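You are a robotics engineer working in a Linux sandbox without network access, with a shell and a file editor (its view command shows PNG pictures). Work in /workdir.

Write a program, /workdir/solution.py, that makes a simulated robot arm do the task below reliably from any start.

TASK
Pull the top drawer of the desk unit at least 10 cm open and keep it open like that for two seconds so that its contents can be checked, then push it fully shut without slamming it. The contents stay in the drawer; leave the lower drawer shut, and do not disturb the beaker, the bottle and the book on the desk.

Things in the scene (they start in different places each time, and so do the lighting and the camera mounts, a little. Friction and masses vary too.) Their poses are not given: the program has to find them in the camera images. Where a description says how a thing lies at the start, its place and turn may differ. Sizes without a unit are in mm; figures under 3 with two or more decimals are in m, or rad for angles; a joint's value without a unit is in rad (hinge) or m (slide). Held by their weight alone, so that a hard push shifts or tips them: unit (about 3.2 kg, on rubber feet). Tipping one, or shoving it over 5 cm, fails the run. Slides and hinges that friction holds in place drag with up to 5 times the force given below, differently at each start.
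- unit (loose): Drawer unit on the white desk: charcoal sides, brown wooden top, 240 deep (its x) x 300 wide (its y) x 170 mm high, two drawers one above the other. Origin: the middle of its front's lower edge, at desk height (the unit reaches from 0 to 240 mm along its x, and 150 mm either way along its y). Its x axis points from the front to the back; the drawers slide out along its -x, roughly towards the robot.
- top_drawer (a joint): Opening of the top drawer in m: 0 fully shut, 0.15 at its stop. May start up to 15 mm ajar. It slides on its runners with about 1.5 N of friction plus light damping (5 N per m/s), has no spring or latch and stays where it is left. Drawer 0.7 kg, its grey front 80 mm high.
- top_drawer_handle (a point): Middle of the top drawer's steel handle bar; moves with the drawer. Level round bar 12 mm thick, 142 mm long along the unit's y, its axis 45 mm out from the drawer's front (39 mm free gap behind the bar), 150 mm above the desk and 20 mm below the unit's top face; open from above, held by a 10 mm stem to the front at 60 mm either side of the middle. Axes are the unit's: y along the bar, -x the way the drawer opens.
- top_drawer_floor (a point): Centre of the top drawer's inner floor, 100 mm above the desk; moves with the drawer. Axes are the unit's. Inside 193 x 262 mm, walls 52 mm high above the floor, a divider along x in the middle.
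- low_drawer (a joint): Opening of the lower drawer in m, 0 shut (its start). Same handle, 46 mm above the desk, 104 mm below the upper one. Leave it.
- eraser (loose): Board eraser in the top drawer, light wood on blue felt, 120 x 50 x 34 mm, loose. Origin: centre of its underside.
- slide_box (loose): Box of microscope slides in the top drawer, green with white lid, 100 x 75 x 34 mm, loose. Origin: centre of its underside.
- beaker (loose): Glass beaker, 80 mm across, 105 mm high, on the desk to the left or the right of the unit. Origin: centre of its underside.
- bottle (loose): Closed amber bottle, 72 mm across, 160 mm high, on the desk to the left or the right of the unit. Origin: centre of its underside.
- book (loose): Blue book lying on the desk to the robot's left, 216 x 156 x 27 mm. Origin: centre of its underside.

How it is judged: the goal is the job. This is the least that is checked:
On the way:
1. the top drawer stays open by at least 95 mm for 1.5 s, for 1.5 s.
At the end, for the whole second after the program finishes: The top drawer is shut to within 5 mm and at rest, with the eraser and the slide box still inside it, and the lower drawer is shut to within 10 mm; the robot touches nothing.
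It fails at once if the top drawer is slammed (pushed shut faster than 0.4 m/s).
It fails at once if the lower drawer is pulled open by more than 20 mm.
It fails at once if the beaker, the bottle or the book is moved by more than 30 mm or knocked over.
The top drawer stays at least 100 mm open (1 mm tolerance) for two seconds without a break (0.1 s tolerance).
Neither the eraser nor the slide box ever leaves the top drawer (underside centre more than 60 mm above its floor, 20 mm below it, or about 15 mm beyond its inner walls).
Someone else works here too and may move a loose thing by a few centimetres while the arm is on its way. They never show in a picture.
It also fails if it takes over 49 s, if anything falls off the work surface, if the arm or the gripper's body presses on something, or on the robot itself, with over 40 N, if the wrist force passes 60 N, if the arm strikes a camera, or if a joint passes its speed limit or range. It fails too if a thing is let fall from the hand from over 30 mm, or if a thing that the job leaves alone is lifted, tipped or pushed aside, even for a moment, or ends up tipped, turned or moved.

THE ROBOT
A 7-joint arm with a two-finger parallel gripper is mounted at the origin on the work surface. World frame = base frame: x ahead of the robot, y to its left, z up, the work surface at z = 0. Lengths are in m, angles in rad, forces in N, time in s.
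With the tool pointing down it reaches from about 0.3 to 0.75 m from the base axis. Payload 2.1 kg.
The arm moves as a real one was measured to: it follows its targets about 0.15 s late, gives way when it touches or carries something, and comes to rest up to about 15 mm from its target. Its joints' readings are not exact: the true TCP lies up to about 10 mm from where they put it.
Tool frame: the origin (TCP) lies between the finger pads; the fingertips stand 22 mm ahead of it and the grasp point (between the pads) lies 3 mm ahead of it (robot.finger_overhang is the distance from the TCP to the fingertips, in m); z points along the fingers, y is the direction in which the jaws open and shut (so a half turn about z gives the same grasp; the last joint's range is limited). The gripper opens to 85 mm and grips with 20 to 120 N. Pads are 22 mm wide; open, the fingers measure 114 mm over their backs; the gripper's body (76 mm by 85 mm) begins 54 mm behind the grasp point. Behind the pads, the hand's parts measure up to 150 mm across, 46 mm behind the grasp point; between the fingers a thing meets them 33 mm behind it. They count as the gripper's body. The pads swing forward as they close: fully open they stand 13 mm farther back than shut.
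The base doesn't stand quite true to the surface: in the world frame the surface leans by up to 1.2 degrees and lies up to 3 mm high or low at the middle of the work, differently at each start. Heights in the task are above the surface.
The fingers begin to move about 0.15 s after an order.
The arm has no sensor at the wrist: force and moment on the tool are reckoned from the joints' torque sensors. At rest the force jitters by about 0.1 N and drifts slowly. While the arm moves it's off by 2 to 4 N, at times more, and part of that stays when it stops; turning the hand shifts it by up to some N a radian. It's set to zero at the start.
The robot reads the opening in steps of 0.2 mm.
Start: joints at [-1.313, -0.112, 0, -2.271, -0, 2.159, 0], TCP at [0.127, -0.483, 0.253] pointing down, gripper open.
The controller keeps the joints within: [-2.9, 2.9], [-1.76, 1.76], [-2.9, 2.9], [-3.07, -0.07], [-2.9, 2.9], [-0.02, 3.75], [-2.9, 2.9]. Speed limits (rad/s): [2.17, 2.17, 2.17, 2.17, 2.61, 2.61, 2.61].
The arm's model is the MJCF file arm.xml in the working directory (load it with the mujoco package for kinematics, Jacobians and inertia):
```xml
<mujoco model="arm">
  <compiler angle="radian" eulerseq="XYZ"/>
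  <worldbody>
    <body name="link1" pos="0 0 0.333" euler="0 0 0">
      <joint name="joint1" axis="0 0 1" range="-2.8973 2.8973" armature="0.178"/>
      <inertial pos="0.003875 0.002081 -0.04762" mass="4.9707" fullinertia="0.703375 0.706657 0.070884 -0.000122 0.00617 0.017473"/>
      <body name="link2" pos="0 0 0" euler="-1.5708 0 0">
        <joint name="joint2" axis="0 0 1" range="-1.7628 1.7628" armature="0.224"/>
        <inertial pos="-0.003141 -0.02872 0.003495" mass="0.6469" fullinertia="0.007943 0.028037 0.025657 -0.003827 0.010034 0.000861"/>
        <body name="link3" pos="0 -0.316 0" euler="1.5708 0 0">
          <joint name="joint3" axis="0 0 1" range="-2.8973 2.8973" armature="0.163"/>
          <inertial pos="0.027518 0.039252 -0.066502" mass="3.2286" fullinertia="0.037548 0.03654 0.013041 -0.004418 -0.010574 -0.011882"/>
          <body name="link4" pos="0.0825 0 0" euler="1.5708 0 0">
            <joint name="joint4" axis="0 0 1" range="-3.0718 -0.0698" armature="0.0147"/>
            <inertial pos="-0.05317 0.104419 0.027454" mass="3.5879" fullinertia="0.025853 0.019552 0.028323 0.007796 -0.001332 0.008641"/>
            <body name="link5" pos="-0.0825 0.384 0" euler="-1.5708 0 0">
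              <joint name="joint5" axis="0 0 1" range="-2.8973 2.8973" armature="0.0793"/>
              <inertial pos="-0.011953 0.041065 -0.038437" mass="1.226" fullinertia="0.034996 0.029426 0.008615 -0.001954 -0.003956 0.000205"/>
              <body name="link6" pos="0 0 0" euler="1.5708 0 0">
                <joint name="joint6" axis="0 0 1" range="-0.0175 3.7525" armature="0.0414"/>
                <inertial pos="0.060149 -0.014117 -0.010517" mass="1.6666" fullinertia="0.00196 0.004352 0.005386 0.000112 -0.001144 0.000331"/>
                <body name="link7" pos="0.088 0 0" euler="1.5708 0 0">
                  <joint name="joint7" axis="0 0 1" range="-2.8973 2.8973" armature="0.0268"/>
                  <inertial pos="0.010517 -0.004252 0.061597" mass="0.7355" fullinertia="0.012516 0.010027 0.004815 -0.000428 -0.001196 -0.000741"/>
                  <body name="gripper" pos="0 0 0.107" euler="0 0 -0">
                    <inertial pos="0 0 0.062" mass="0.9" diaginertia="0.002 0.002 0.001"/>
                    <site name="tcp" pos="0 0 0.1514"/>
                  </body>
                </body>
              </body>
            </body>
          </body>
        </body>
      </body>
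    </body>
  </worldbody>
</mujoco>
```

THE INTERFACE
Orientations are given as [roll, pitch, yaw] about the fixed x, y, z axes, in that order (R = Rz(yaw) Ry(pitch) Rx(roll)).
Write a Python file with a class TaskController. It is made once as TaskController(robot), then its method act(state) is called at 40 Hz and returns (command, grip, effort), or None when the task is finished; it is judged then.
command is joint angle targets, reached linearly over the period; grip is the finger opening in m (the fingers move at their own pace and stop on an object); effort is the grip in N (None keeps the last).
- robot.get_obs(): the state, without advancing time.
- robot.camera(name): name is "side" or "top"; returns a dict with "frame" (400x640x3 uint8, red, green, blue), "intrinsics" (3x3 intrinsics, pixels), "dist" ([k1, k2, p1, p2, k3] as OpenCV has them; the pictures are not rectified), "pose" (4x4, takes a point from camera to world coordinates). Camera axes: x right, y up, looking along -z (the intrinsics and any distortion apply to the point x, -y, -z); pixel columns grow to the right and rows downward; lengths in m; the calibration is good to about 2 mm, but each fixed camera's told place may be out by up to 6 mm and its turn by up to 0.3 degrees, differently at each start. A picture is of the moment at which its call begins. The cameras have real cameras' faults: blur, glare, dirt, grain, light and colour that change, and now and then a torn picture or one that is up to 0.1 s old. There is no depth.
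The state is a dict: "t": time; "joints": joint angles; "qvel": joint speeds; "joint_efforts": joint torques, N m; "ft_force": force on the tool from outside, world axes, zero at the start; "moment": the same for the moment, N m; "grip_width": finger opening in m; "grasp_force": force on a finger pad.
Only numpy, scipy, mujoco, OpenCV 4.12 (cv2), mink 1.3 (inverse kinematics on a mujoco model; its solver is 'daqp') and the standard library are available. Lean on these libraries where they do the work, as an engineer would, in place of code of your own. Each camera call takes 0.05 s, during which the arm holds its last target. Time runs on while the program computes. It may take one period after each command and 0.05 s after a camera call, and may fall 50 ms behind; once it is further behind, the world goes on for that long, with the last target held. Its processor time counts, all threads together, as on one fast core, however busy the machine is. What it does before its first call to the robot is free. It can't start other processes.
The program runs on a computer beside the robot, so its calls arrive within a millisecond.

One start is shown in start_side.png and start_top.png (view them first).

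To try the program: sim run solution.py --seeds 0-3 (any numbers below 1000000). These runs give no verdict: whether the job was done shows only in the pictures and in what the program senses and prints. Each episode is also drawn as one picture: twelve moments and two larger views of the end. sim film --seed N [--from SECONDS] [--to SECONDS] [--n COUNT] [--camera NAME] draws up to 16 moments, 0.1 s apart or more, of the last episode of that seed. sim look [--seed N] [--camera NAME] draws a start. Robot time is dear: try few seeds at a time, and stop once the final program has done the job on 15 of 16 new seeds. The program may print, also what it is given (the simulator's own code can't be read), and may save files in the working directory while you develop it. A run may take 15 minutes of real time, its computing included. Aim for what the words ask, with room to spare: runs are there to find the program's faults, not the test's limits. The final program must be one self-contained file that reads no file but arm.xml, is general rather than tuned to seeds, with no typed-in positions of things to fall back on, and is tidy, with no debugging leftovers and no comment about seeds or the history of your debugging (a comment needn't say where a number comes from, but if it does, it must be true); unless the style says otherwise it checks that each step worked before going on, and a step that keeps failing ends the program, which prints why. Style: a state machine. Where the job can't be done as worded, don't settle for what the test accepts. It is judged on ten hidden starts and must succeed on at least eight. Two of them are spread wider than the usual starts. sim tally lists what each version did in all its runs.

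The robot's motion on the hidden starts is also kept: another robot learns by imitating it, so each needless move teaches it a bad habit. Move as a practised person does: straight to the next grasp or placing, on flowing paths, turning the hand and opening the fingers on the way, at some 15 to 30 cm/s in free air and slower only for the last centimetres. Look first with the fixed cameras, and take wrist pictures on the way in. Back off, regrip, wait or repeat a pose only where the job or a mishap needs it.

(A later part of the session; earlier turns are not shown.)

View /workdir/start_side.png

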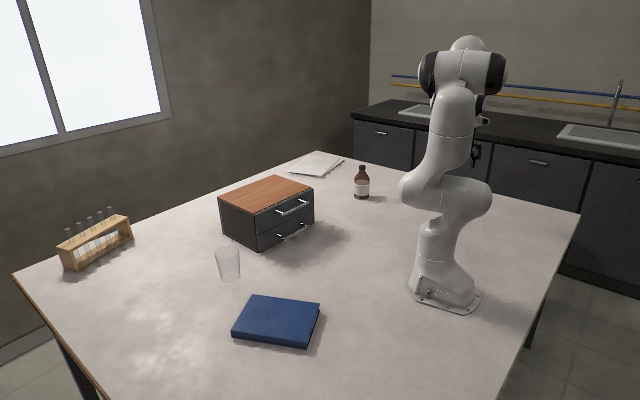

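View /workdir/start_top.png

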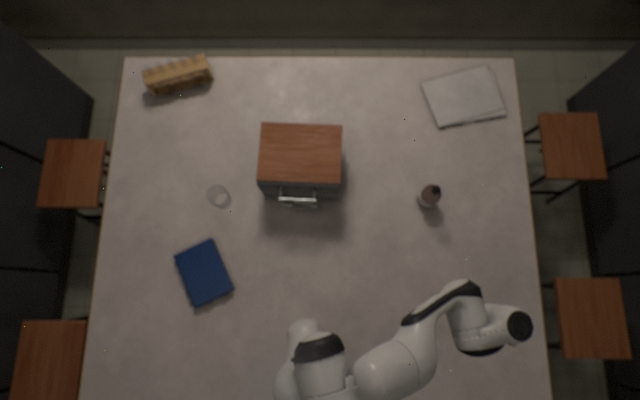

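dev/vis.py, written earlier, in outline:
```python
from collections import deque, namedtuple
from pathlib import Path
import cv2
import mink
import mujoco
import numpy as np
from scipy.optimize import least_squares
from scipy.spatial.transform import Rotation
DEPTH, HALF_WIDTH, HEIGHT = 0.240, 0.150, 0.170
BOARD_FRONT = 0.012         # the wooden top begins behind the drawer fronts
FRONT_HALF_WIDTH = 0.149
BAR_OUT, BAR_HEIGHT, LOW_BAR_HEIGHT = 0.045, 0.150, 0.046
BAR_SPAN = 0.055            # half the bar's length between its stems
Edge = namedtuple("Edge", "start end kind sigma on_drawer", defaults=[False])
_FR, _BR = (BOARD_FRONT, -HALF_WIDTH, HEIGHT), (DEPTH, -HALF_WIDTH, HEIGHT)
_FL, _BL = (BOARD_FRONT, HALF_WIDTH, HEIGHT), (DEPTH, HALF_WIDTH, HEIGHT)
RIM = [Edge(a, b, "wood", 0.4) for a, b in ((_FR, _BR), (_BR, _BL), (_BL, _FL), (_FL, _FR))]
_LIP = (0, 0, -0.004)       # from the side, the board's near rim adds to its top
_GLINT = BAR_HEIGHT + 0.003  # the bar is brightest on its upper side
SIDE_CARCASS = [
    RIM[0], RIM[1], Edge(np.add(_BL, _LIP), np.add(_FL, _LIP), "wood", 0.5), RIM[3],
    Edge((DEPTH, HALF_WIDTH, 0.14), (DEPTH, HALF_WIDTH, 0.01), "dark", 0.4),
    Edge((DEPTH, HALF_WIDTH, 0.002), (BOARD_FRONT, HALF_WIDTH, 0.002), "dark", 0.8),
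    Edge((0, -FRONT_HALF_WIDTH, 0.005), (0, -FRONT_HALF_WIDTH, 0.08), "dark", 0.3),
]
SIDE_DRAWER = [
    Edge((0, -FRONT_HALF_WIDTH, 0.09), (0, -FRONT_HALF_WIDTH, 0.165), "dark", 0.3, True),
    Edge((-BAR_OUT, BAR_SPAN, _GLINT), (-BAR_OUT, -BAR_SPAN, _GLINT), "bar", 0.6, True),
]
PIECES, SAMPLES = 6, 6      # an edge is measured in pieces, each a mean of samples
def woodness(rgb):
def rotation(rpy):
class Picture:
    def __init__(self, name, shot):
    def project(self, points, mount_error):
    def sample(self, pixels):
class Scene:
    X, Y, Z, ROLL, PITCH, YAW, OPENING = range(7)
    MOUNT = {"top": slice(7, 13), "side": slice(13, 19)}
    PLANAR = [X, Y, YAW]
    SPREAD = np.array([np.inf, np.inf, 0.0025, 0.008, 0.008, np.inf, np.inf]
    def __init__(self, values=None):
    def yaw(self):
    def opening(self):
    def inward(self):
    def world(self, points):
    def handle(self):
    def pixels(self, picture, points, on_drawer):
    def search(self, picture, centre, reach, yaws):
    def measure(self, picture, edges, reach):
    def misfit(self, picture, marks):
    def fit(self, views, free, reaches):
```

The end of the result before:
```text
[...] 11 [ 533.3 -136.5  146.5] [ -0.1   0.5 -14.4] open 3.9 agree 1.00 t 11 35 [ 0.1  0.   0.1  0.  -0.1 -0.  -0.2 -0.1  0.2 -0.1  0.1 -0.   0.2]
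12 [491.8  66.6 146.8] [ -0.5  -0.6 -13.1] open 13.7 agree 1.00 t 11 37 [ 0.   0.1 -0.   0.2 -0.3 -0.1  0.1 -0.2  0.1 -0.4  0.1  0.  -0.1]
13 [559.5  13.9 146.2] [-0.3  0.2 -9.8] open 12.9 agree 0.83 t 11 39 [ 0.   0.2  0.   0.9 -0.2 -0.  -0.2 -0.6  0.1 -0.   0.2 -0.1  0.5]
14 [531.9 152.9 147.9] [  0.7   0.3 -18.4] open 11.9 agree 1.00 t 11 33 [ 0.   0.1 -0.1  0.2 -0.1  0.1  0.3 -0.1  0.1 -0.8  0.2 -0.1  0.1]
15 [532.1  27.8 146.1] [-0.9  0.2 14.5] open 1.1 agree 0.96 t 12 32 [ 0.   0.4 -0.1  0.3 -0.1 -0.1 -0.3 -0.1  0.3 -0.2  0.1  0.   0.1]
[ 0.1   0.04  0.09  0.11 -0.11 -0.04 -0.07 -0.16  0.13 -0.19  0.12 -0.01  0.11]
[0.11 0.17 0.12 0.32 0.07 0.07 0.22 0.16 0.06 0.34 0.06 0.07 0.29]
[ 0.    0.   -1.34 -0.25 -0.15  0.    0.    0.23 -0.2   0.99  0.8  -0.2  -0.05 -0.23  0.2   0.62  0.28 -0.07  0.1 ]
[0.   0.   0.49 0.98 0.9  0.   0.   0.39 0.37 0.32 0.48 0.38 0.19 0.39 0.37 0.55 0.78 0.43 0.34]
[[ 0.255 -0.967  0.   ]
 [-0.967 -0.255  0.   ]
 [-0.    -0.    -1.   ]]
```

```bash
cd /workdir; cat > dev/ctl.py <<'E'


def survey(top, side):
    """The scene from one picture of each camera, or None if they don't show the unit."""
    scene = Scene()
    scene.search(top, (0.68, 0.0), 0.33, np.radians(np.arange(-48, 49, 4)))
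    scene.values[Scene.OPENING] = 0.007
    scene.fit([(top, RIM)], Scene.PLANAR, (4,))
    scene.fit([(side, SIDE_CARCASS)], Scene.MOUNT["side"], (6,))
    agreement = scene.fit([(top, RIM), (side, SIDE_CARCASS + SIDE_DRAWER)], slice(None), (3.5, 2))
    return scene if agreement > 0.6 else None


def track(scene, side):
    """The scene after a fresh side picture, or None if it doesn't show the unit."""
    fresh = Scene(scene.values)
    middle = scene.world(np.array([DEPTH / 2, 0, HEIGHT]))
    fresh.search(side, middle, 0.09, scene.yaw + np.radians(np.arange(-21, 22, 3)))
    agreement = fresh.fit([(side, SIDE_CARCASS)], Scene.PLANAR, (4, 2))
    return fresh if agreement > 0.55 else None


# ---------------------------------------------------------------- the arm
PERIOD = 0.025
ARM_LAG = 0.15
UP = np.array([0.0, 0.0, 1.0])


class Arm:
    """Kinematics for poses (x, y, z, heading of the jaws' travel), tool down."""

    def __init__(self):
        self.model = mujoco.MjModel.from_xml_path("arm.xml")
        self.data = mujoco.MjData(self.model)
        self.config = mink.Configuration(self.model)
        self.tool = mink.FrameTask("tcp", "site", position_cost=1.0, orientation_cost=0.5)
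        self.elbow = mink.PostureTask(self.model, cost=[0, 0, 0.05, 0, 0, 0, 0])
        self.elbow.set_target(np.zeros(7))
        self.limits = [mink.ConfigurationLimit(self.model, min_distance_from_limits=0.03)]

    def pose(self, joints):
        self.data.qpos[:] = joints
        mujoco.mj_kinematics(self.model, self.data)
        tcp = self.data.site("tcp")
        return np.r_[tcp.xpos, np.arctan2(-tcp.xmat[4], -tcp.xmat[1])]

    def joints(self, pose):
        """Joint angles for the pose, next to the ones last returned."""
        c, s = np.cos(pose[3]), np.sin(pose[3])
        turn = mink.SO3.from_matrix(np.array([[s, -c, 0], [-c, -s, 0], [0, 0, -1]]))
        self.tool.set_target(mink.SE3.from_rotation_and_translation(turn, pose[:3]))
        for _ in range(2):
            step = mink.solve_ik(self.config, [self.tool, self.elbow], 1.0, "daqp",
                                 damping=1e-5, limits=self.limits)
            self.config.integrate_inplace(step, 1.0)
        return self.config.q.copy()


class Motion:
    """A reference pose made of smooth strokes that may overlap, so that corners flow."""

    def __init__(self, pose):
        self.origin, self.goal = pose.copy(), pose.copy()
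        self.strokes = []
        self.clock = self.end = 0.0

    def add(self, shift, speed, ramp, turn=0.0, overlap=None):
        """Append a stroke that starts now, or overlap seconds before the others end."""
        start = self.clock if overlap is None else max(self.clock, self.end - overlap)
        cruise = max(ramp, np.linalg.norm(shift) / speed, abs(turn) / 0.8)
        self.strokes.append((np.r_[shift, turn], start, cruise, ramp))
        self.goal += np.r_[shift, turn]
        self.end = max(self.end, start + cruise + ramp)

    @property
    def remaining(self):
        return self.end - self.clock

    def pose(self):
        pose = self.origin.copy()
        for shift, start, cruise, ramp in self.strokes:
            t = self.clock - start
            pose += shift * (self._run_up(t, ramp) - self._run_up(t - cruise, ramp)) / cruise
        return pose

    @staticmethod
    def _run_up(t, ramp):
        """Way covered at a speed that rises from 0 to 1 along a half cosine."""
        if t >= ramp:
            return t - ramp / 2
        return max(t, 0) / 2 - ramp / (2 * np.pi) * np.sin(np.pi * max(t, 0) / ramp)


# ---------------------------------------------------------------- the task
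ENTRY_WIDTH = 0.038
GRIP_FORCE = 40.0
GRASP_ABOVE_BAR = 0.006
HOVER = 0.06
PULL_TO = 0.125


class TaskController:
    def __init__(self, robot):
        self.arm = Arm()
        self.robot = robot
        self.state = self.look
        self.motion = None
        self.grip = 0.085
        self.trim = np.zeros(4)
        self.trim_gain = 0.0
        self.past = deque(maxlen=round(ARM_LAG / PERIOD))
        self.entered = 0.0

    def act(self, obs):
        self.obs = obs
        self.pose = self.arm.pose(obs["joints"])
        if self.motion is None:
            self.motion = Motion(self.pose)
            self.arm.config.update(obs["joints"])
            self.past.append(self.pose)
        following = self.state()
        if following == "done":
            return None
        if following:
            self.state, self.entered = following, obs["t"]
        self.motion.clock += PERIOD
        reference = self.motion.pose()
        self.trim += self.trim_gain * PERIOD * (self.past[0] - self.pose)
        self.past.append(reference)
        return self.arm.joints(reference + self.trim), self.grip, GRIP_FORCE

    def picture(self, name):
        return Picture(name, self.robot.camera(name))

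    @property
    def elapsed(self):
        return self.obs["t"] - self.entered

    def look(self):
        self.scene = survey(self.picture("top"), self.picture("side"))
        way = self.scene.handle() + GRASP_ABOVE_BAR * UP - self.pose[:3]
        self.motion.add(way * (1, 1, 0), 0.28, 0.7, turn=self.scene.yaw - self.pose[3])
        self.motion.add(UP * (way[2] + HOVER), 0.15, 0.4, overlap=0.7)
        self.grip = ENTRY_WIDTH
        return self.reach

    def reach(self):
        if self.motion.remaining < 0.3:
            self.trim_gain = 3.0
        if self.motion.remaining < -1.0:
            fresh = track(self.scene, self.picture("side"))
            print(self.scene.handle(), fresh and fresh.handle(), self.scene.opening, self.scene.yaw)
            if np.linalg.norm(fresh.handle() - self.scene.handle()) > 0.006:
                return "done"
            self.motion.add(-UP * HOVER, 0.08, 0.3)
            return self.descend

    def descend(self):
        if abs(self.obs["ft_force"][2]) > 15:
            return "done"
        if self.motion.remaining < -0.3:
            self.grip, self.trim_gain = 0.0, 0.0
            return self.grasp

    def grasp(self):
        if self.elapsed > 0.8:
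            self.motion.add(-self.scene.inward * (PULL_TO - self.scene.opening), 0.12, 0.4)
            return self.pull

    def pull(self):
        if self.motion.remaining < -0.3:
            return self.hold

    def hold(self):
        if self.elapsed > 2:
            self.motion.add(self.scene.inward * (PULL_TO - 0.02), 0.12, 0.4)
            self.motion.add(self.scene.inward * 0.05, 0.025, 0.4, overlap=0.4)
            return self.push

    def push(self):
        if self.obs["ft_force"] @ self.scene.inward < -16 or self.motion.remaining < 0:
            self.motion = Motion(self.motion.pose())
            self.motion.add(self.pose[:3] - self.motion.goal[:3], 0.1, 0.2)
            self.grip = ENTRY_WIDTH
            return self.release

    def release(self):
        if self.elapsed > 0.7:
            self.motion.add(UP * 0.09, 0.15, 0.3)
            return self.leave

    def leave(self):
        if self.motion.remaining < -0.2:
            self.picture("side")
            return "done"
E
cat > dev/wrap.py <<'E'

import pickle as _pk, time as _tm
_Base = TaskController
class _R:
    def __init__(s, r): s.r=r; s.shots=[]; s.t=0; s.finger_overhang=r.finger_overhang
    def camera(s, n):
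        d=s.r.camera(n); s.shots.append((s.t,n,d)); return d
    def get_obs(s): return s.r.get_obs()
class TaskController(_Base):
    def __init__(s, robot):
        s._r=_R(robot); s._log=[]
        super().__init__(s._r)
    def act(s, obs):
        s._r.t=obs['t']; name=s.state.__name__; t0=_tm.process_time()
        out=super().act(obs)
        s._log.append(dict(obs,state=name,pose=s.pose,ref=s.motion.pose(),trim=s.trim.copy(),cmd=out and out[0],cpu=_tm.process_time()-t0,scene=getattr(s,'scene',None) and s.scene.values.copy()))
        if out is None:
            _pk.dump(dict(log=s._log,shots=s._r.shots),open('/workdir/data/r_%d.pkl'%_tm.time_ns(),'wb'))
            print('end t=%.2f'%obs['t'])
        return out
E
cat > dev/plot.py <<'E'
import pickle,glob,sys,numpy as np,cv2
def load(k): return pickle.load(open(sorted(glob.glob('/workdir/data/r_*.pkl'))[k],'rb'))
def panel(t,ys,title,marks,W=950,H=230):
    im=np.full((H,W,3),255,np.uint8);lo,hi=np.min(ys),np.max(ys);hi+=1e-6
    X=lambda a:(40+(a-t[0])/(t[-1]-t[0])*(W-45)).astype(int);Y=lambda a:(H-15-(a-lo)/(hi-lo)*(H-35)).astype(int)
    st=[s for s in (1,2,5,10,20,50,100,200) if (hi-lo)/s<9][0]
    for v in np.arange(np.ceil(lo/st)*st,hi,st):
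        y=int(Y(np.array(v)));cv2.line(im,(40,y),(W,y),(220,)*3);cv2.putText(im,'%g'%v,(0,y+4),0,.4,(0,0,0))
    for v in np.arange(np.ceil(t[0]),t[-1]): cv2.putText(im,'%g'%v,(int(X(np.array(v)))-3,H-2),0,.4,(0,0,0))
    for tm,n in marks: x=int(X(np.array(tm)));cv2.line(im,(x,0),(x,H),(180,)*3);cv2.putText(im,n[:5],(x,24),0,.35,(90,)*3)
    for y,c in zip(np.array(ys).T,((0,0,220),(0,150,0),(220,0,0),(0,0,0))): cv2.polylines(im,[np.c_[X(t),Y(y)]],False,c,1,cv2.LINE_AA)
    cv2.putText(im,title,(45,11),0,.45,(0,0,0));return im
if __name__=='__main__':
  cols=[]
  for k in map(int,sys.argv[1:]):
    L=load(k)['log'];g=lambda n:np.array([l[n] for l in L]);t=g('t');yaw=L[-1]['scene'][5];c,s=np.cos(yaw),np.sin(yaw);R=np.array([[c,-s,0],[s,c,0],[0,0,1]])
    m=[(L[i]['t'],L[i]['state']) for i in range(1,len(L)) if L[i]['state']!=L[i-1]['state']]
    p=g('pose');ref=g('ref');rd=np.array([np.interp(t-.175,t,r) for r in ref.T]).T
    v=np.gradient(p[:,:3],t,axis=0)@R*1e3
    cols.append(np.vstack([panel(t,v,'vel (unit axes)',m),panel(t,np.c_[(p-rd)[:,:3]@R*1e3,np.degrees(p-rd)[:,3]],'pose - delayed ref',m),panel(t,g('trim')[:,:3]@R*1e3,'trim',m),panel(t,g('ft_force')@R,'force',m),panel(t,np.c_[g('grip_width')*1e3,g('grasp_force')],'grip',m)]))
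  cv2.imwrite('/workdir/pics/p.png',np.hstack(cols))
E
cat dev/vis.py dev/ctl.py dev/wrap.py > dev/run.py; sim run dev/run.py --seeds 0-1; python dev/plot.py -2 -1; ls pics
```

View /workdir/pics/p.png

```text
seed 0: ran (16.65 s)
  peaks (forces smoothed over 0.04 s; joint_speed as a share of its limit): {'wrist_N': 19.86, 'joint_speed': 0.35}
  printed:
    [0.59459048 0.03934416 0.14713716] [0.59481815 0.03999678 0.14713716] 0.004042060619453078 -0.34477047048836246
    end t=15.30
seed 1: ran (16.75 s)
  peaks (forces smoothed over 0.04 s; joint_speed as a share of its limit): {'wrist_N': 12.83, 'joint_speed': 0.31}
  printed:
    [0.58480452 0.02827934 0.14498335] [0.58524354 0.02701945 0.14498335] 0.008683780976539084 0.3186445437016171
    end t=15.40
seed 0 drawn, picture: /workdir/pics/film_18_0.png
seed 1 drawn, picture: /workdir/pics/film_18_1.png
2 run
film_18_0.png
film_18_1.png
m_side.png
m_top.png
o.png
p.png
z_side.png
z_top.png
```

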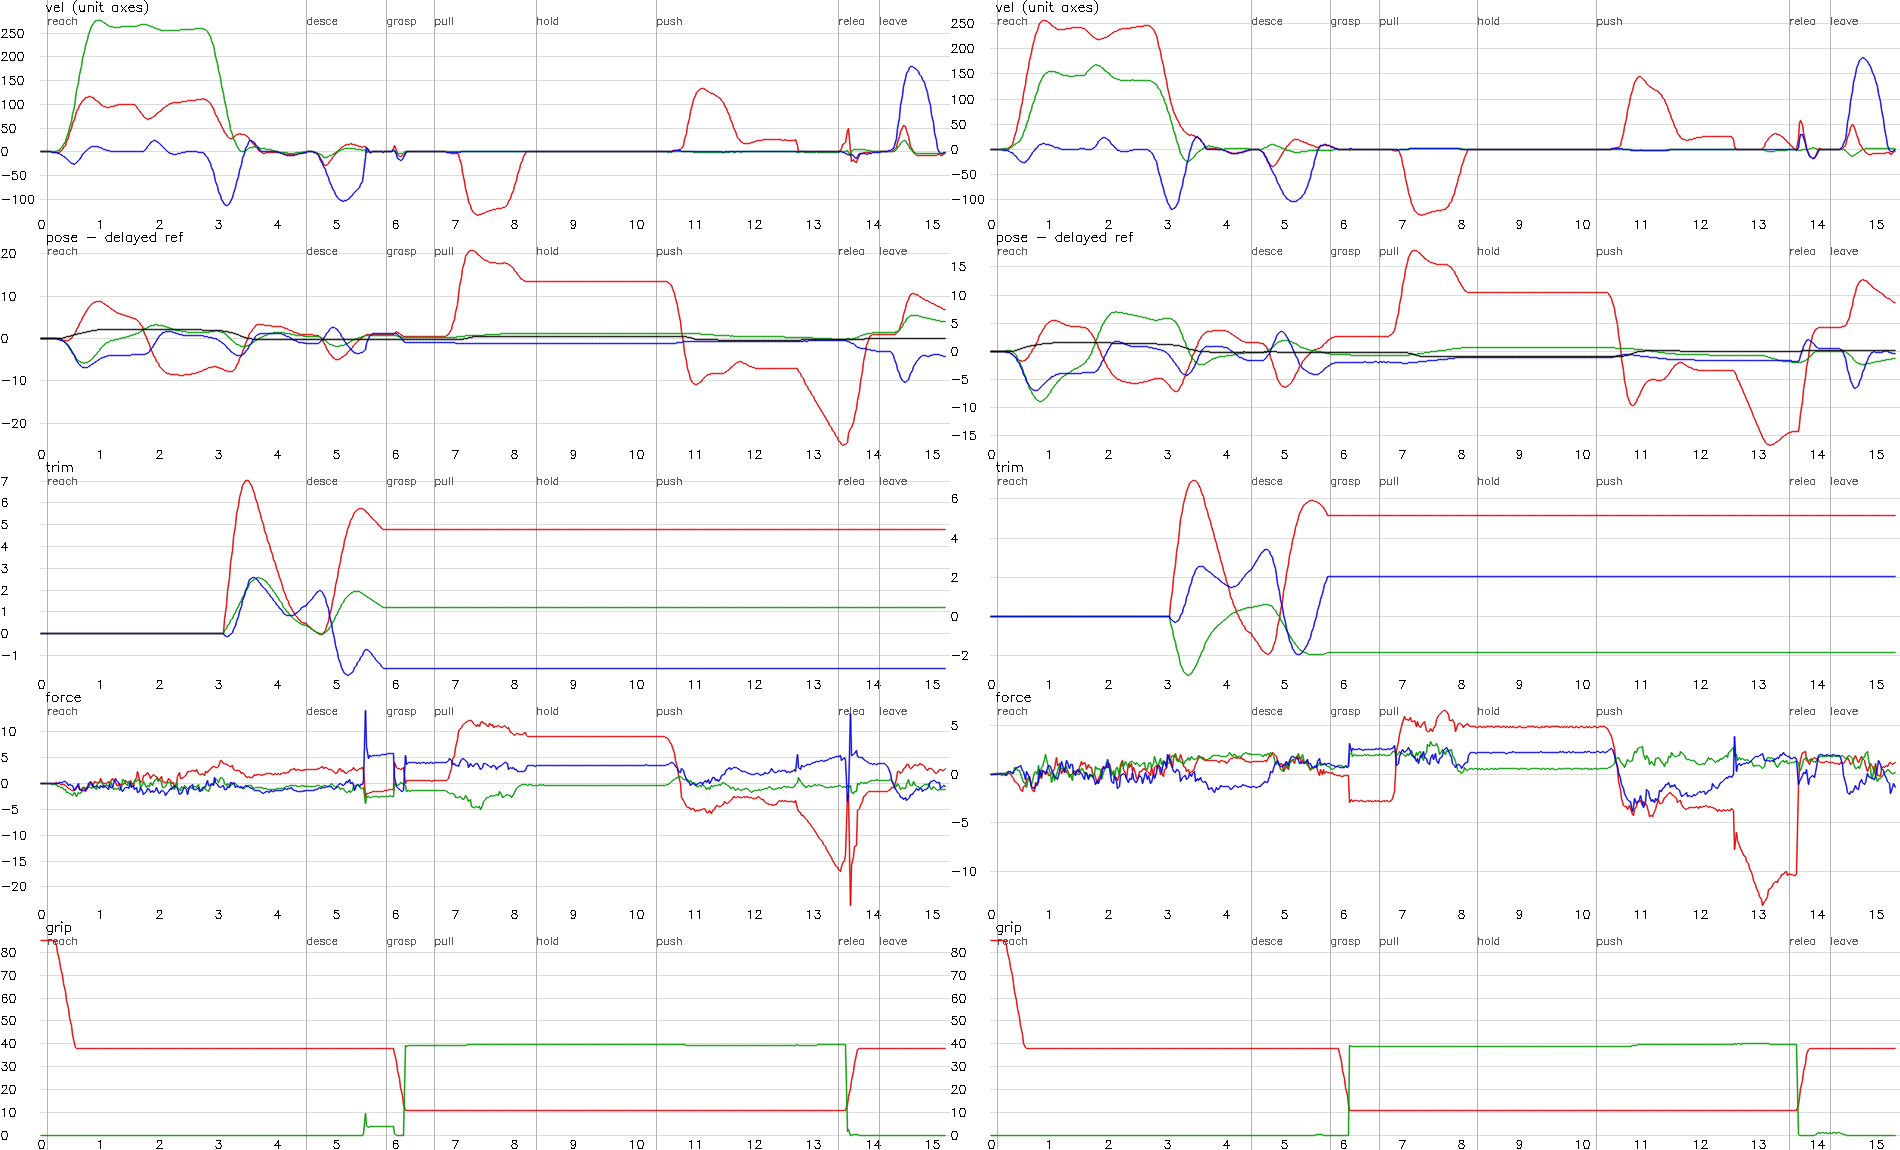

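View /workdir/pics/film_18_0.png

```bash
cd /workdir; sim film --seed 0 --from 5 --to 6.5 --n 4 --camera x; sim film --seed 0 --from 5.2 --to 6.7 --n 4; sim tally
cat > dev/sum.py <<'E'
import sys;sys.path.insert(0,'dev')
from plot import *
from vis import *
np.set_printoptions(precision=1,suppress=True,linewidth=200)
for k in map(int,sys.argv[1:]):
    L=load(k)['log'];s=Scene([l for l in L if l['state']=='grasp'][0]['scene']);R=rotation(s.values[3:6])
    for l in L:
        if l['state'] in('descend','grasp','push','release','leave') and round(l['t']*40)%4==0: print(l['state'],'%.2f'%l['t'],(l['pose'][:3]-s.values[:3])@R*1e3,l['ft_force']@R,l['moment']@R*10,'%.1f %.1f'%(l['grip_width']*1e3,l['grasp_force']))
E
python dev/sum.py -2 -1
```

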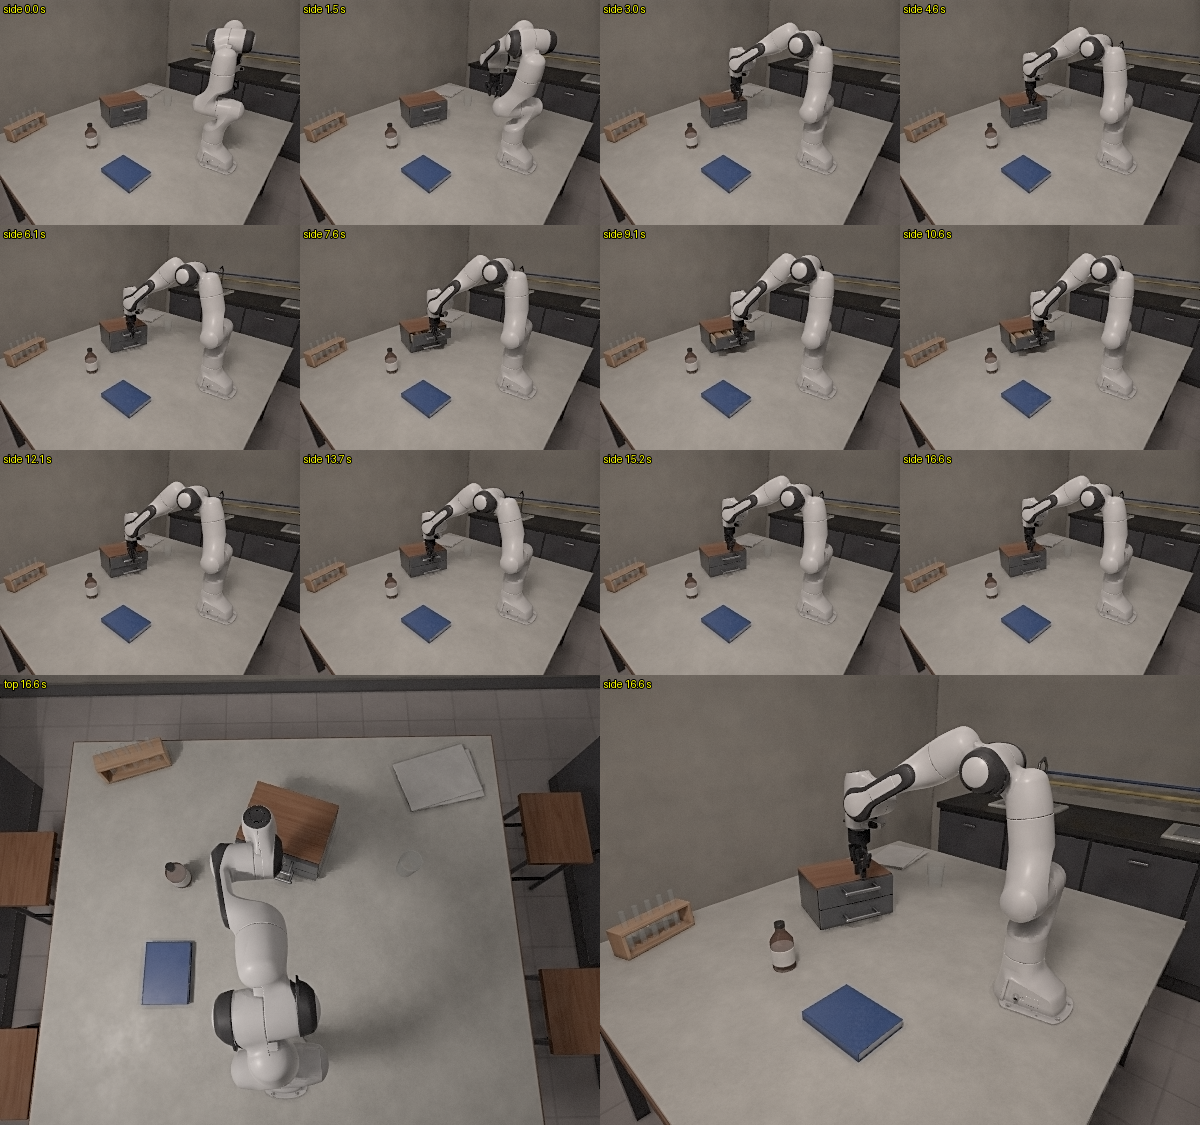

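```text
picture: /workdir/pics/part_0_0.png
version 1, dev/cap.py: 2 runs, on seeds 0-1; peak wrist force 0 N, highest fall 0 mm, largest shift of a thing to be left alone 0 mm
version 2, dev/cap.py: 14 runs, on seeds 2-15; peak wrist force 0 N, highest fall 0 mm, largest shift of a thing to be left alone 0 mm
version 3, dev/run.py: 2 runs, on seeds 0-1; peak wrist force 20 N, highest fall 0 mm, largest shift of a thing to be left alone 0 mm
The program as it stands hasn't run.
descend 4.50 [-48.3   0.7 214.8] [ 2.8 -0.5 -1.4] [-0.2 -5.3  0.1] 38.1 0.0
descend 4.60 [-48.3   0.7 214.8] [ 2.8 -0.5 -1.3] [-0.2 -5.2  0.1] 38.1 0.0
descend 4.70 [-48.5   0.6 214.6] [ 2.8 -0.4 -0.9] [ 0.1 -5.4  0.1] 38.1 0.0
descend 4.80 [-50.   -0.  212.8] [ 3.  -0.3 -0.8] [ 0.2 -5.7  0.2] 38.1 0.0
descend 4.90 [-52.7  -1.2 208.2] [ 2.7 -0.4 -0.5] [ 0.  -5.5  0.2] 38.1 0.0
descend 5.00 [-53.9  -1.7 200.5] [ 2.  -0.8 -1. ] [-0.5 -4.4 -0. ] 38.1 0.0
descend 5.10 [-53.7  -1.6 190.6] [ 2.3 -0.9 -0.2] [-0.7 -5.4 -0.1] 38.1 0.0
descend 5.20 [-52.4  -1.  180.3] [ 2.1 -1.7  0.2] [-2.2 -5.2 -0.4] 38.1 0.0
descend 5.30 [-50.8  -0.3 170.8] [ 3.1 -0.5 -0.4] [-0.1 -6.6  0.2] 38.1 0.0
descend 5.40 [-49.4   0.2 162.6] [ 2.9 -0.3 -0.6] [ 0.1 -6.3  0.2] 38.1 0.0
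descend 5.50 [-48.3   0.7 156.8] [-2.8 -3.9 14.2] [-8.4  1.7 -1.2] 38.1 9.4
descend 5.60 [-48.1   0.6 157.2] [-1.7 -2.7  5.2] [-4.7  2.8 -0.4] 38.1 3.6
descend 5.70 [-48.1   0.6 157.2] [-1.6 -2.6  5.4] [-4.8  2.6 -0.5] 38.1 3.8
descend 5.80 [-48.1   0.6 157.1] [-1.5 -2.5  5.6] [-4.6  2.2 -0.5] 38.1 3.8
grasp 5.90 [-48.1   0.6 157.1] [-1.2 -2.4  5.8] [-4.3  1.7 -0.4] 38.1 3.9
grasp 6.00 [-47.8   0.7 157.2] [4.1 0.  1.2] [ 1.2 -8.7 -0.1] 35.6 0.6
grasp 6.10 [-48.1   0.4 156.1] [ 2.8  0.2 -1.4] [ 1.  -5.5  0.4] 20.9 0.0
grasp 6.20 [-48.6   0.2 155.1] [ 0.6 -1.5  3.8] [-3.1  0.8 -0. ] 10.8 39.0
grasp 6.30 [-48.6   0.2 155.1] [ 0.5 -1.4  4. ] [-2.7  1.5 -0. ] 10.8 39.0
grasp 6.40 [-48.6   0.2 155.1] [ 0.6 -1.4  4. ] [-2.7  1.5 -0.1] 10.8 39.0
grasp 6.50 [-48.6   0.2 155.1] [ 0.6 -1.3  4. ] [-2.7  1.5 -0.2] 10.8 39.0
grasp 6.60 [-48.6   0.2 155.1] [ 0.6 -1.4  4. ] [-2.6  1.4 -0.1] 10.8 39.0
push 10.50 [-156.5    1.2  154.8] [ 9.1 -0.4  3.6] [ -0.3 -19.1  -1.8] 10.8 39.7
push 10.60 [-156.5    1.2  154.8] [ 8.9 -0.2  3.7] [  0.1 -18.4  -1.8] 10.8 39.7
push 10.70 [-156.4    1.2  154.8] [6.9 0.6 4.1] [  2.3 -13.7  -1.8] 10.8 39.7
push 10.80 [-156.     1.2  155. ] [1.6 1.3 2.3] [ 4.  -0.6 -1.8] 10.8 39.6
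push 10.90 [-155.1    1.2  155.2] [-3.6  0.9  1.7] [ 2.5 11.7 -1.8] 10.8 39.5
push 11.00 [-149.7    1.2  155.3] [-5.   0.6 -0.3] [ 1.8 15.  -1. ] 10.8 39.2
push 11.10 [-138.8    1.1  155.3] [-5.1 -0.6 -0.2] [ 0.2 15.6 -0.8] 10.8 39.0
push 11.20 [-125.7    1.   155.3] [-5.  -0.2 -0.1] [ 0.7 15.9 -0.5] 10.8 39.0
push 11.30 [-112.6    0.9  155.3] [-5.5 -0.8  0.7] [-0.5 16.5 -0.6] 10.8 39.1
push 11.40 [-100.2    0.8  155.3] [-5.  -0.3  1.1] [ 0.1 15.3 -0.3] 10.8 39.1
push 11.50 [-88.5   0.7 155.3] [-4.5 -0.4  0.9] [-0.2 14.4 -0.2] 10.8 39.1
push 11.60 [-78.3   0.6 155.3] [-3.9 -0.2  2.7] [-0.2 12.9  0.1] 10.8 39.1
push 11.70 [-70.7   0.6 155.3] [-3.  -0.8  3. ] [-1.3 11.2  0.1] 10.8 39.2
push 11.80 [-66.2   0.5 155.3] [-2.5 -0.9  2.9] [-2.  10.4  0.2] 10.8 39.2
push 11.90 [-63.9   0.5 155.3] [-2.5 -1.2  2.3] [-2.5 10.2  0.1] 10.8 39.2
push 12.00 [-62.2   0.5 155.3] [-2.7 -1.3  1.9] [-2.5 10.6  0.1] 10.8 39.2
push 12.10 [-60.1   0.4 155.3] [-2.9 -1.4  1.9] [-2.7 10.8  0.1] 10.8 39.2
push 12.20 [-57.8   0.4 155.3] [-3.  -1.1  1.8] [-2.2 11.2  0.1] 10.8 39.2
push 12.30 [-55.3   0.4 155.3] [-3.9 -1.   1.9] [-1.9 12.5  0.1] 10.8 39.2
push 12.40 [-52.7   0.4 155.3] [-4.3 -1.2  2.4] [-2.3 13.  -0. ] 10.8 39.2
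push 12.50 [-50.2   0.4 155.3] [-3.3 -0.8  2.5] [-1.8 11.2  0.3] 10.8 39.2
push 12.60 [-47.7   0.3 155.3] [-3.3 -0.5  2.4] [-1.4 11.4  0.4] 10.8 39.2
push 12.70 [-45.2   0.3 155.3] [-3.5 -0.7  2.3] [-1.7 11.7  0.3] 10.8 39.2
push 12.80 [-42.8   0.3 155.4] [-4.7  0.2  5.6] [ 0.3 17.   0.9] 10.8 39.6
push 12.90 [-42.7   0.2 155.4] [-6.2 -0.4  3.3] [-1.2 18.6  0.4] 10.8 39.3
push 13.00 [-42.6   0.1 155.4] [-7.6 -0.4  3.7] [-0.7 22.   0.2] 10.8 39.4
push 13.10 [-42.5   0.1 155.4] [-9.2 -0.3  4. ] [-0.1 25.8  0.1] 10.8 39.4
push 13.20 [-42.5   0.  155.4] [-10.9  -0.3   4.5] [-0.1 29.8 -0.1] 10.8 39.5
push 13.30 [-42.4  -0.1 155.4] [-12.7  -0.8   4.5] [-0.5 34.  -0.4] 10.8 39.6
push 13.40 [-42.3  -0.1 155.4] [-14.9  -0.7   5. ] [-0.1 38.9 -0.7] 10.8 39.7
release 13.50 [-42.2  -0.2 155.4] [-16.7  -0.4   5.3] [ 0.5 42.8 -0.8] 10.8 39.7
release 13.60 [-41.4  -0.1 155.4] [-14.9  -0.7   5. ] [ 0.3 38.3 -1. ] 10.8 39.7
release 13.70 [-38.   -0.2 154.9] [-23.5  -0.3  13.6] [ 0.7 53.6 -1.1] 20.3 0.0
release 13.80 [-40.1   0.1 154. ] [-12.1  -1.5   6.3] [-3.  26.5 -0.6] 35.2 0.1
release 13.90 [-41.1   0.6 153.3] [-3.5  0.3  4.9] [ 1.2  6.8 -0. ] 37.9 0.0
release 14.00 [-41.4   1.  152.8] [-1.6  0.4  4.2] [1.5 2.3 0.1] 37.9 0.0
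release 14.10 [-41.4   1.2 152.5] [-1.6  0.6  3.9] [1.8 2.2 0.2] 37.9 0.0
leave 14.20 [-41.4   1.2 152.4] [-1.5  0.6  3.8] [1.9 2.4 0.2] 37.9 0.0
leave 14.30 [-41.4   1.2 152.4] [-1.6  0.6  3.6] [1.9 2.6 0.2] 37.9 0.0
leave 14.40 [-41.3   1.3 152.6] [-0.8  0.6  0.7] [2.2 1.9 0.2] 37.9 0.0
leave 14.50 [-40.8   1.5 154.3] [ 2.4 -0.  -1.7] [ 0.6 -5.7  0.4] 38.1 0.0
leave 14.60 [-36.6   3.3 163.9] [ 2.9 -1.  -3.1] [-1.1 -5.1 -0.1] 38.1 0.0
leave 14.70 [-32.3   5.2 180.2] [ 3.2  0.  -2.6] [ 0.8 -5.   0.3] 38.1 0.0
leave 14.80 [-31.8   5.4 198.2] [ 3.7 -0.4 -1.3] [-0.1 -6.2  0.2] 38.1 0.0
leave 14.90 [-32.6   5.1 215. ] [ 3.8 -0.7 -1. ] [-0.6 -6.4  0.1] 38.1 0.0
leave 15.00 [-33.4   4.8 229.5] [ 2.6 -0.3 -0.9] [ 0.2 -4.2  0.1] 38.1 0.0
leave 15.10 [-34.1   4.5 239.1] [ 2.5 -0.6  0.5] [-0.7 -4.6 -0.1] 38.1 0.0
leave 15.20 [-34.8   4.2 241.5] [ 2.6 -1.1  0.2] [-1.4 -4.9 -0.3] 38.1 0.0
leave 15.30 [-35.5   3.9 241.2] [ 2.9 -1.2 -0.6] [-1.6 -5.3 -0.3] 38.1 0.0
descend 4.50 [-52.4  -0.6 214.3] [ 1.3  2.  -1.2] [ 1.5 -1.4  0.6] 38.1 0.0
descend 4.60 [-52.4  -0.5 214.3] [ 1.3  2.  -1.2] [ 1.4 -1.4  0.5] 38.1 0.0
descend 4.70 [-53.1  -0.3 213.5] [ 1.3  2.  -0.8] [ 1.2 -1.7  0.4] 38.1 0.0
descend 4.80 [-55.7   0.4 210.5] [2.2 2.  0.1] [ 0.5 -1.6  1.2] 38.1 0.0
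descend 4.90 [-58.8   1.3 205.1] [1.3 1.3 1.4] [-0.6 -0.8  1. ] 38.1 0.0
descend 5.00 [-60.1   1.7 197.3] [0.3 0.3 0.9] [-0.6 -0.6  0.4] 38.1 0.0
descend 5.10 [-59.6   1.6 187.6] [1.3 1.1 1.4] [-0.9 -0.7  1. ] 38.1 0.0
descend 5.20 [-57.9   1.2 177.3] [1.5 1.5 1.8] [-1.3 -0.9  1. ] 38.1 0.0
descend 5.30 [-56.    0.7 167.3] [1.1 1.6 1.2] [-0.9 -0.9  0.4] 38.1 0.0
descend 5.40 [-54.5   0.3 158.7] [1.3 0.9 1.5] [-1.6 -0.8  0.8] 38.1 0.0
descend 5.50 [-53.6   0.1 153.2] [0.6 0.5 0.7] [-1.2 -0.8  0.2] 38.1 0.0
descend 5.60 [-53.1  -0.  152.1] [-0.2  1.2  1.6] [-0.9  0.2  0.1] 38.1 0.1
descend 5.70 [-52.3  -0.3 152.9] [0.  0.9 1.1] [-0.7 -0.5 -0.1] 38.1 0.0
grasp 5.80 [-51.5  -0.5 153.6] [0.1 0.5 1. ] [-0.8 -0.7 -0.1] 38.1 0.0
grasp 5.90 [-51.1  -0.6 154. ] [-0.1  0.8  0.8] [-0.6 -0.6 -0.3] 38.1 0.0
grasp 6.00 [-51.   -0.6 154. ] [-0.3  0.8  0.7] [-0.6 -0.6 -0.3] 28.4 0.0
grasp 6.10 [-51.   -0.6 154. ] [-0.1  0.8  0.7] [-0.5 -0.7 -0.3] 13.5 0.0
grasp 6.20 [-51.   -0.7 154.1] [-2.8  2.   2.5] [ 2.4  5.8 -2.1] 10.8 38.9
grasp 6.30 [-51.   -0.7 154.1] [-2.8  1.9  2.5] [ 2.2  5.8 -2.1] 10.8 38.9
grasp 6.40 [-51.   -0.7 154.1] [-2.8  1.9  2.6] [ 2.2  5.9 -2.2] 10.8 38.9
grasp 6.50 [-51.   -0.7 154.1] [-2.8  1.9  2.5] [ 2.2  5.8 -2.2] 10.8 38.9
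grasp 6.60 [-51.   -0.7 154.1] [-2.8  1.9  2.5] [ 2.3  5.8 -2.1] 10.8 38.9
push 10.40 [-159.5    0.6  155. ] [4.9 0.5 2.3] [ 1.1 -7.5  1.8] 10.8 38.9
push 10.50 [-159.5    0.6  155. ] [4.7 0.6 2.4] [ 1.2 -7.1  1.9] 10.8 38.9
push 10.60 [-159.4    0.6  155. ] [3.5 0.9 2.5] [ 2.1 -4.   2. ] 10.8 38.9
push 10.70 [-159.1    0.5  155.3] [-0.8  1.7  0.2] [4.1 6.5 2.2] 10.8 38.8
push 10.80 [-157.2    0.5  155.4] [-3.3  0.7 -2. ] [ 2.  10.6  1.8] 10.8 38.8
push 10.90 [-149.4    0.5  155.4] [-3.5  1.3 -2.8] [ 2.7 11.   0.7] 10.8 39.0
push 11.00 [-137.     0.3  155.2] [-3.3  2.2 -3. ] [ 4.8 10.3 -0.7] 10.8 39.4
push 11.10 [-122.7    0.2  155.1] [-3.2  2.8 -3. ] [ 5.5  9.5 -1.7] 10.8 39.7
push 11.20 [-109.2    0.1  155. ] [-3.8  1.6 -1.8] [ 4.3  9.9 -2.2] 10.8 39.7
push 11.30 [-97.   -0.1 154.9] [-3.8  0.9 -2.9] [ 4.7  9.9 -1.9] 10.8 39.7
push 11.40 [-85.4  -0.2 154.8] [-3.   1.6 -1.7] [ 3.9  9.5 -1.6] 10.8 39.7
push 11.50 [-75.1  -0.3 154.7] [-2.4  1.2 -1.1] [ 4.   8.5 -1.4] 10.8 39.8
push 11.60 [-67.3  -0.4 154.6] [-2.1  2.2 -1.1] [ 5.4  7.7 -1.6] 10.8 39.9
push 11.70 [-62.7  -0.5 154.5] [-2.9  1.9 -1.5] [ 6.   7.7 -2. ] 10.8 39.9
push 11.80 [-60.3  -0.5 154.5] [-3.4  2.1 -2.2] [ 6.4  8.2 -2.1] 10.8 39.8
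push 11.90 [-58.4  -0.6 154.5] [-3.5  1.5 -2.3] [ 5.8  8.4 -2. ] 10.8 39.8
push 12.00 [-56.4  -0.6 154.5] [-3.4  1.3 -2.3] [ 5.5  8.5 -1.9] 10.8 39.8
push 12.10 [-54.   -0.6 154.4] [-3.5  1.  -1.9] [ 4.9  8.6 -1.9] 10.8 39.8
push 12.20 [-51.5  -0.7 154.4] [-3.2  1.3 -2. ] [ 5.1  8.6 -1.8] 10.8 39.8
push 12.30 [-49.   -0.7 154.4] [-3.5  1.6 -1. ] [ 4.3  8.8 -2. ] 10.8 39.8
push 12.40 [-46.5  -0.7 154.4] [-3.7  1.3 -1.3] [ 4.4  8.8 -2.2] 10.8 39.8
push 12.50 [-44.   -0.7 154.4] [-3.7  1.9 -0.6] [ 3.8  8.9 -2.5] 10.8 39.8
push 12.60 [-41.5  -0.8 154.3] [-3.8  2.3 -0.3] [ 3.7  9.  -2.4] 10.8 39.8
push 12.70 [-39.9  -0.7 154.4] [-6.   2.1  0.3] [ 2.2 14.7 -2.4] 10.8 39.8
push 12.80 [-39.9  -0.7 154.4] [-8.1  1.6  0.9] [ 0.3 19.1 -2.4] 10.8 39.9
push 12.90 [-39.8  -0.8 154.4] [-9.2  1.4  1.1] [ 0.  22.7 -1.9] 10.8 39.9
push 13.00 [-39.8  -0.8 154.4] [-10.9   0.8   1.5] [-0.6 26.7 -1.6] 10.8 40.0
push 13.10 [-39.7  -0.8 154.4] [-12.6   0.8   1.9] [-1.  30.6 -1.5] 10.8 40.0
push 13.20 [-39.4  -0.9 154.4] [-13.    1.3   1.4] [-0.  30.4 -1.7] 10.8 40.0
push 13.30 [-37.2  -1.2 154.3] [-11.7   1.7   1.4] [ 0.2 28.8 -1.2] 10.8 39.9
push 13.40 [-34.1  -1.5 154.3] [-11.1   0.6   1.7] [-0.7 28.  -0.8] 10.8 39.8
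push 13.50 [-31.4  -1.7 154.3] [-10.4   1.4   2.2] [-0.8 27.3 -0.6] 10.8 39.8
release 13.60 [-29.7  -1.9 154.3] [-10.3   1.1   1.8] [-0.4 27.1 -0.4] 10.8 39.8
release 13.70 [-29.2  -1.9 154.2] [-10.4   1.3   1.7] [ 0.1 27.3 -0.4] 10.8 39.8
release 13.80 [-26.6  -2.1 155.1] [ 1.5  0.3 -0.5] [ 0.1 -1.5  1.1] 20.3 0.0
release 13.90 [-23.5  -2.1 157.2] [1.4 1.7 0.4] [ 1.2 -2.1  0.4] 35.2 0.0
release 14.00 [-24.6  -2.  156.1] [ 1.5  1.3 -0.2] [ 0.5 -1.3  0.9] 38.1 0.0
release 14.10 [-25.8  -1.8 154.8] [1.4 1.7 1.9] [ 1.1 -1.8  1.2] 38.1 0.9
release 14.20 [-25.7  -1.9 154.8] [1.2 1.8 2. ] [ 1.1 -0.6  1.2] 38.1 0.8
leave 14.30 [-25.7  -1.9 154.8] [1.2 1.8 1.9] [ 1.3 -0.7  1.2] 38.1 0.9
leave 14.40 [-25.7  -1.9 154.8] [1.1 1.8 1.9] [ 1.1 -0.5  1.2] 38.1 0.9
leave 14.50 [-25.7  -1.9 154.9] [1.1 1.9 1. ] [ 1.2 -0.5  1.1] 38.1 0.6
leave 14.60 [-24.7  -2.2 157.2] [ 1.7  1.8 -1.9] [ 0.9 -0.9  1.2] 38.1 0.0
leave 14.70 [-20.6  -3.3 166.7] [ 1.5  1.1 -1.7] [ 0.6 -1.4  0.7] 38.1 0.0
leave 14.80 [-17.7  -4.2 182.7] [ 1.4  0.6 -1. ] [ 0.6 -1.1  0.8] 38.1 0.0
leave 14.90 [-17.6  -4.3 200.8] [ 0.9  2.1 -0.9] [ 1.4 -0.8  0.1] 38.1 0.0
leave 15.00 [-18.6  -4.2 217.8] [ 0.8 -0.4 -0.5] [ 0.6 -0.4  0.8] 38.1 0.0
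leave 15.10 [-19.5  -4.  232.2] [-0.1 -0.7  0.7] [-0.1 -0.   0.1] 38.1 0.0
leave 15.20 [-20.2  -3.9 241.7] [ 0.8 -0.1  0.4] [ 0.7 -0.6  0.7] 38.1 0.0
leave 15.30 [-21.   -3.7 244.1] [ 1.2  0.4 -1. ] [ 1.3 -1.3  0.6] 38.1 0.0
leave 15.40 [-21.6  -3.5 243.9] [ 1.2  0.2 -1.4] [ 1.1 -0.9  1. ] 38.1 0.0
refused: cameras: side, top
```

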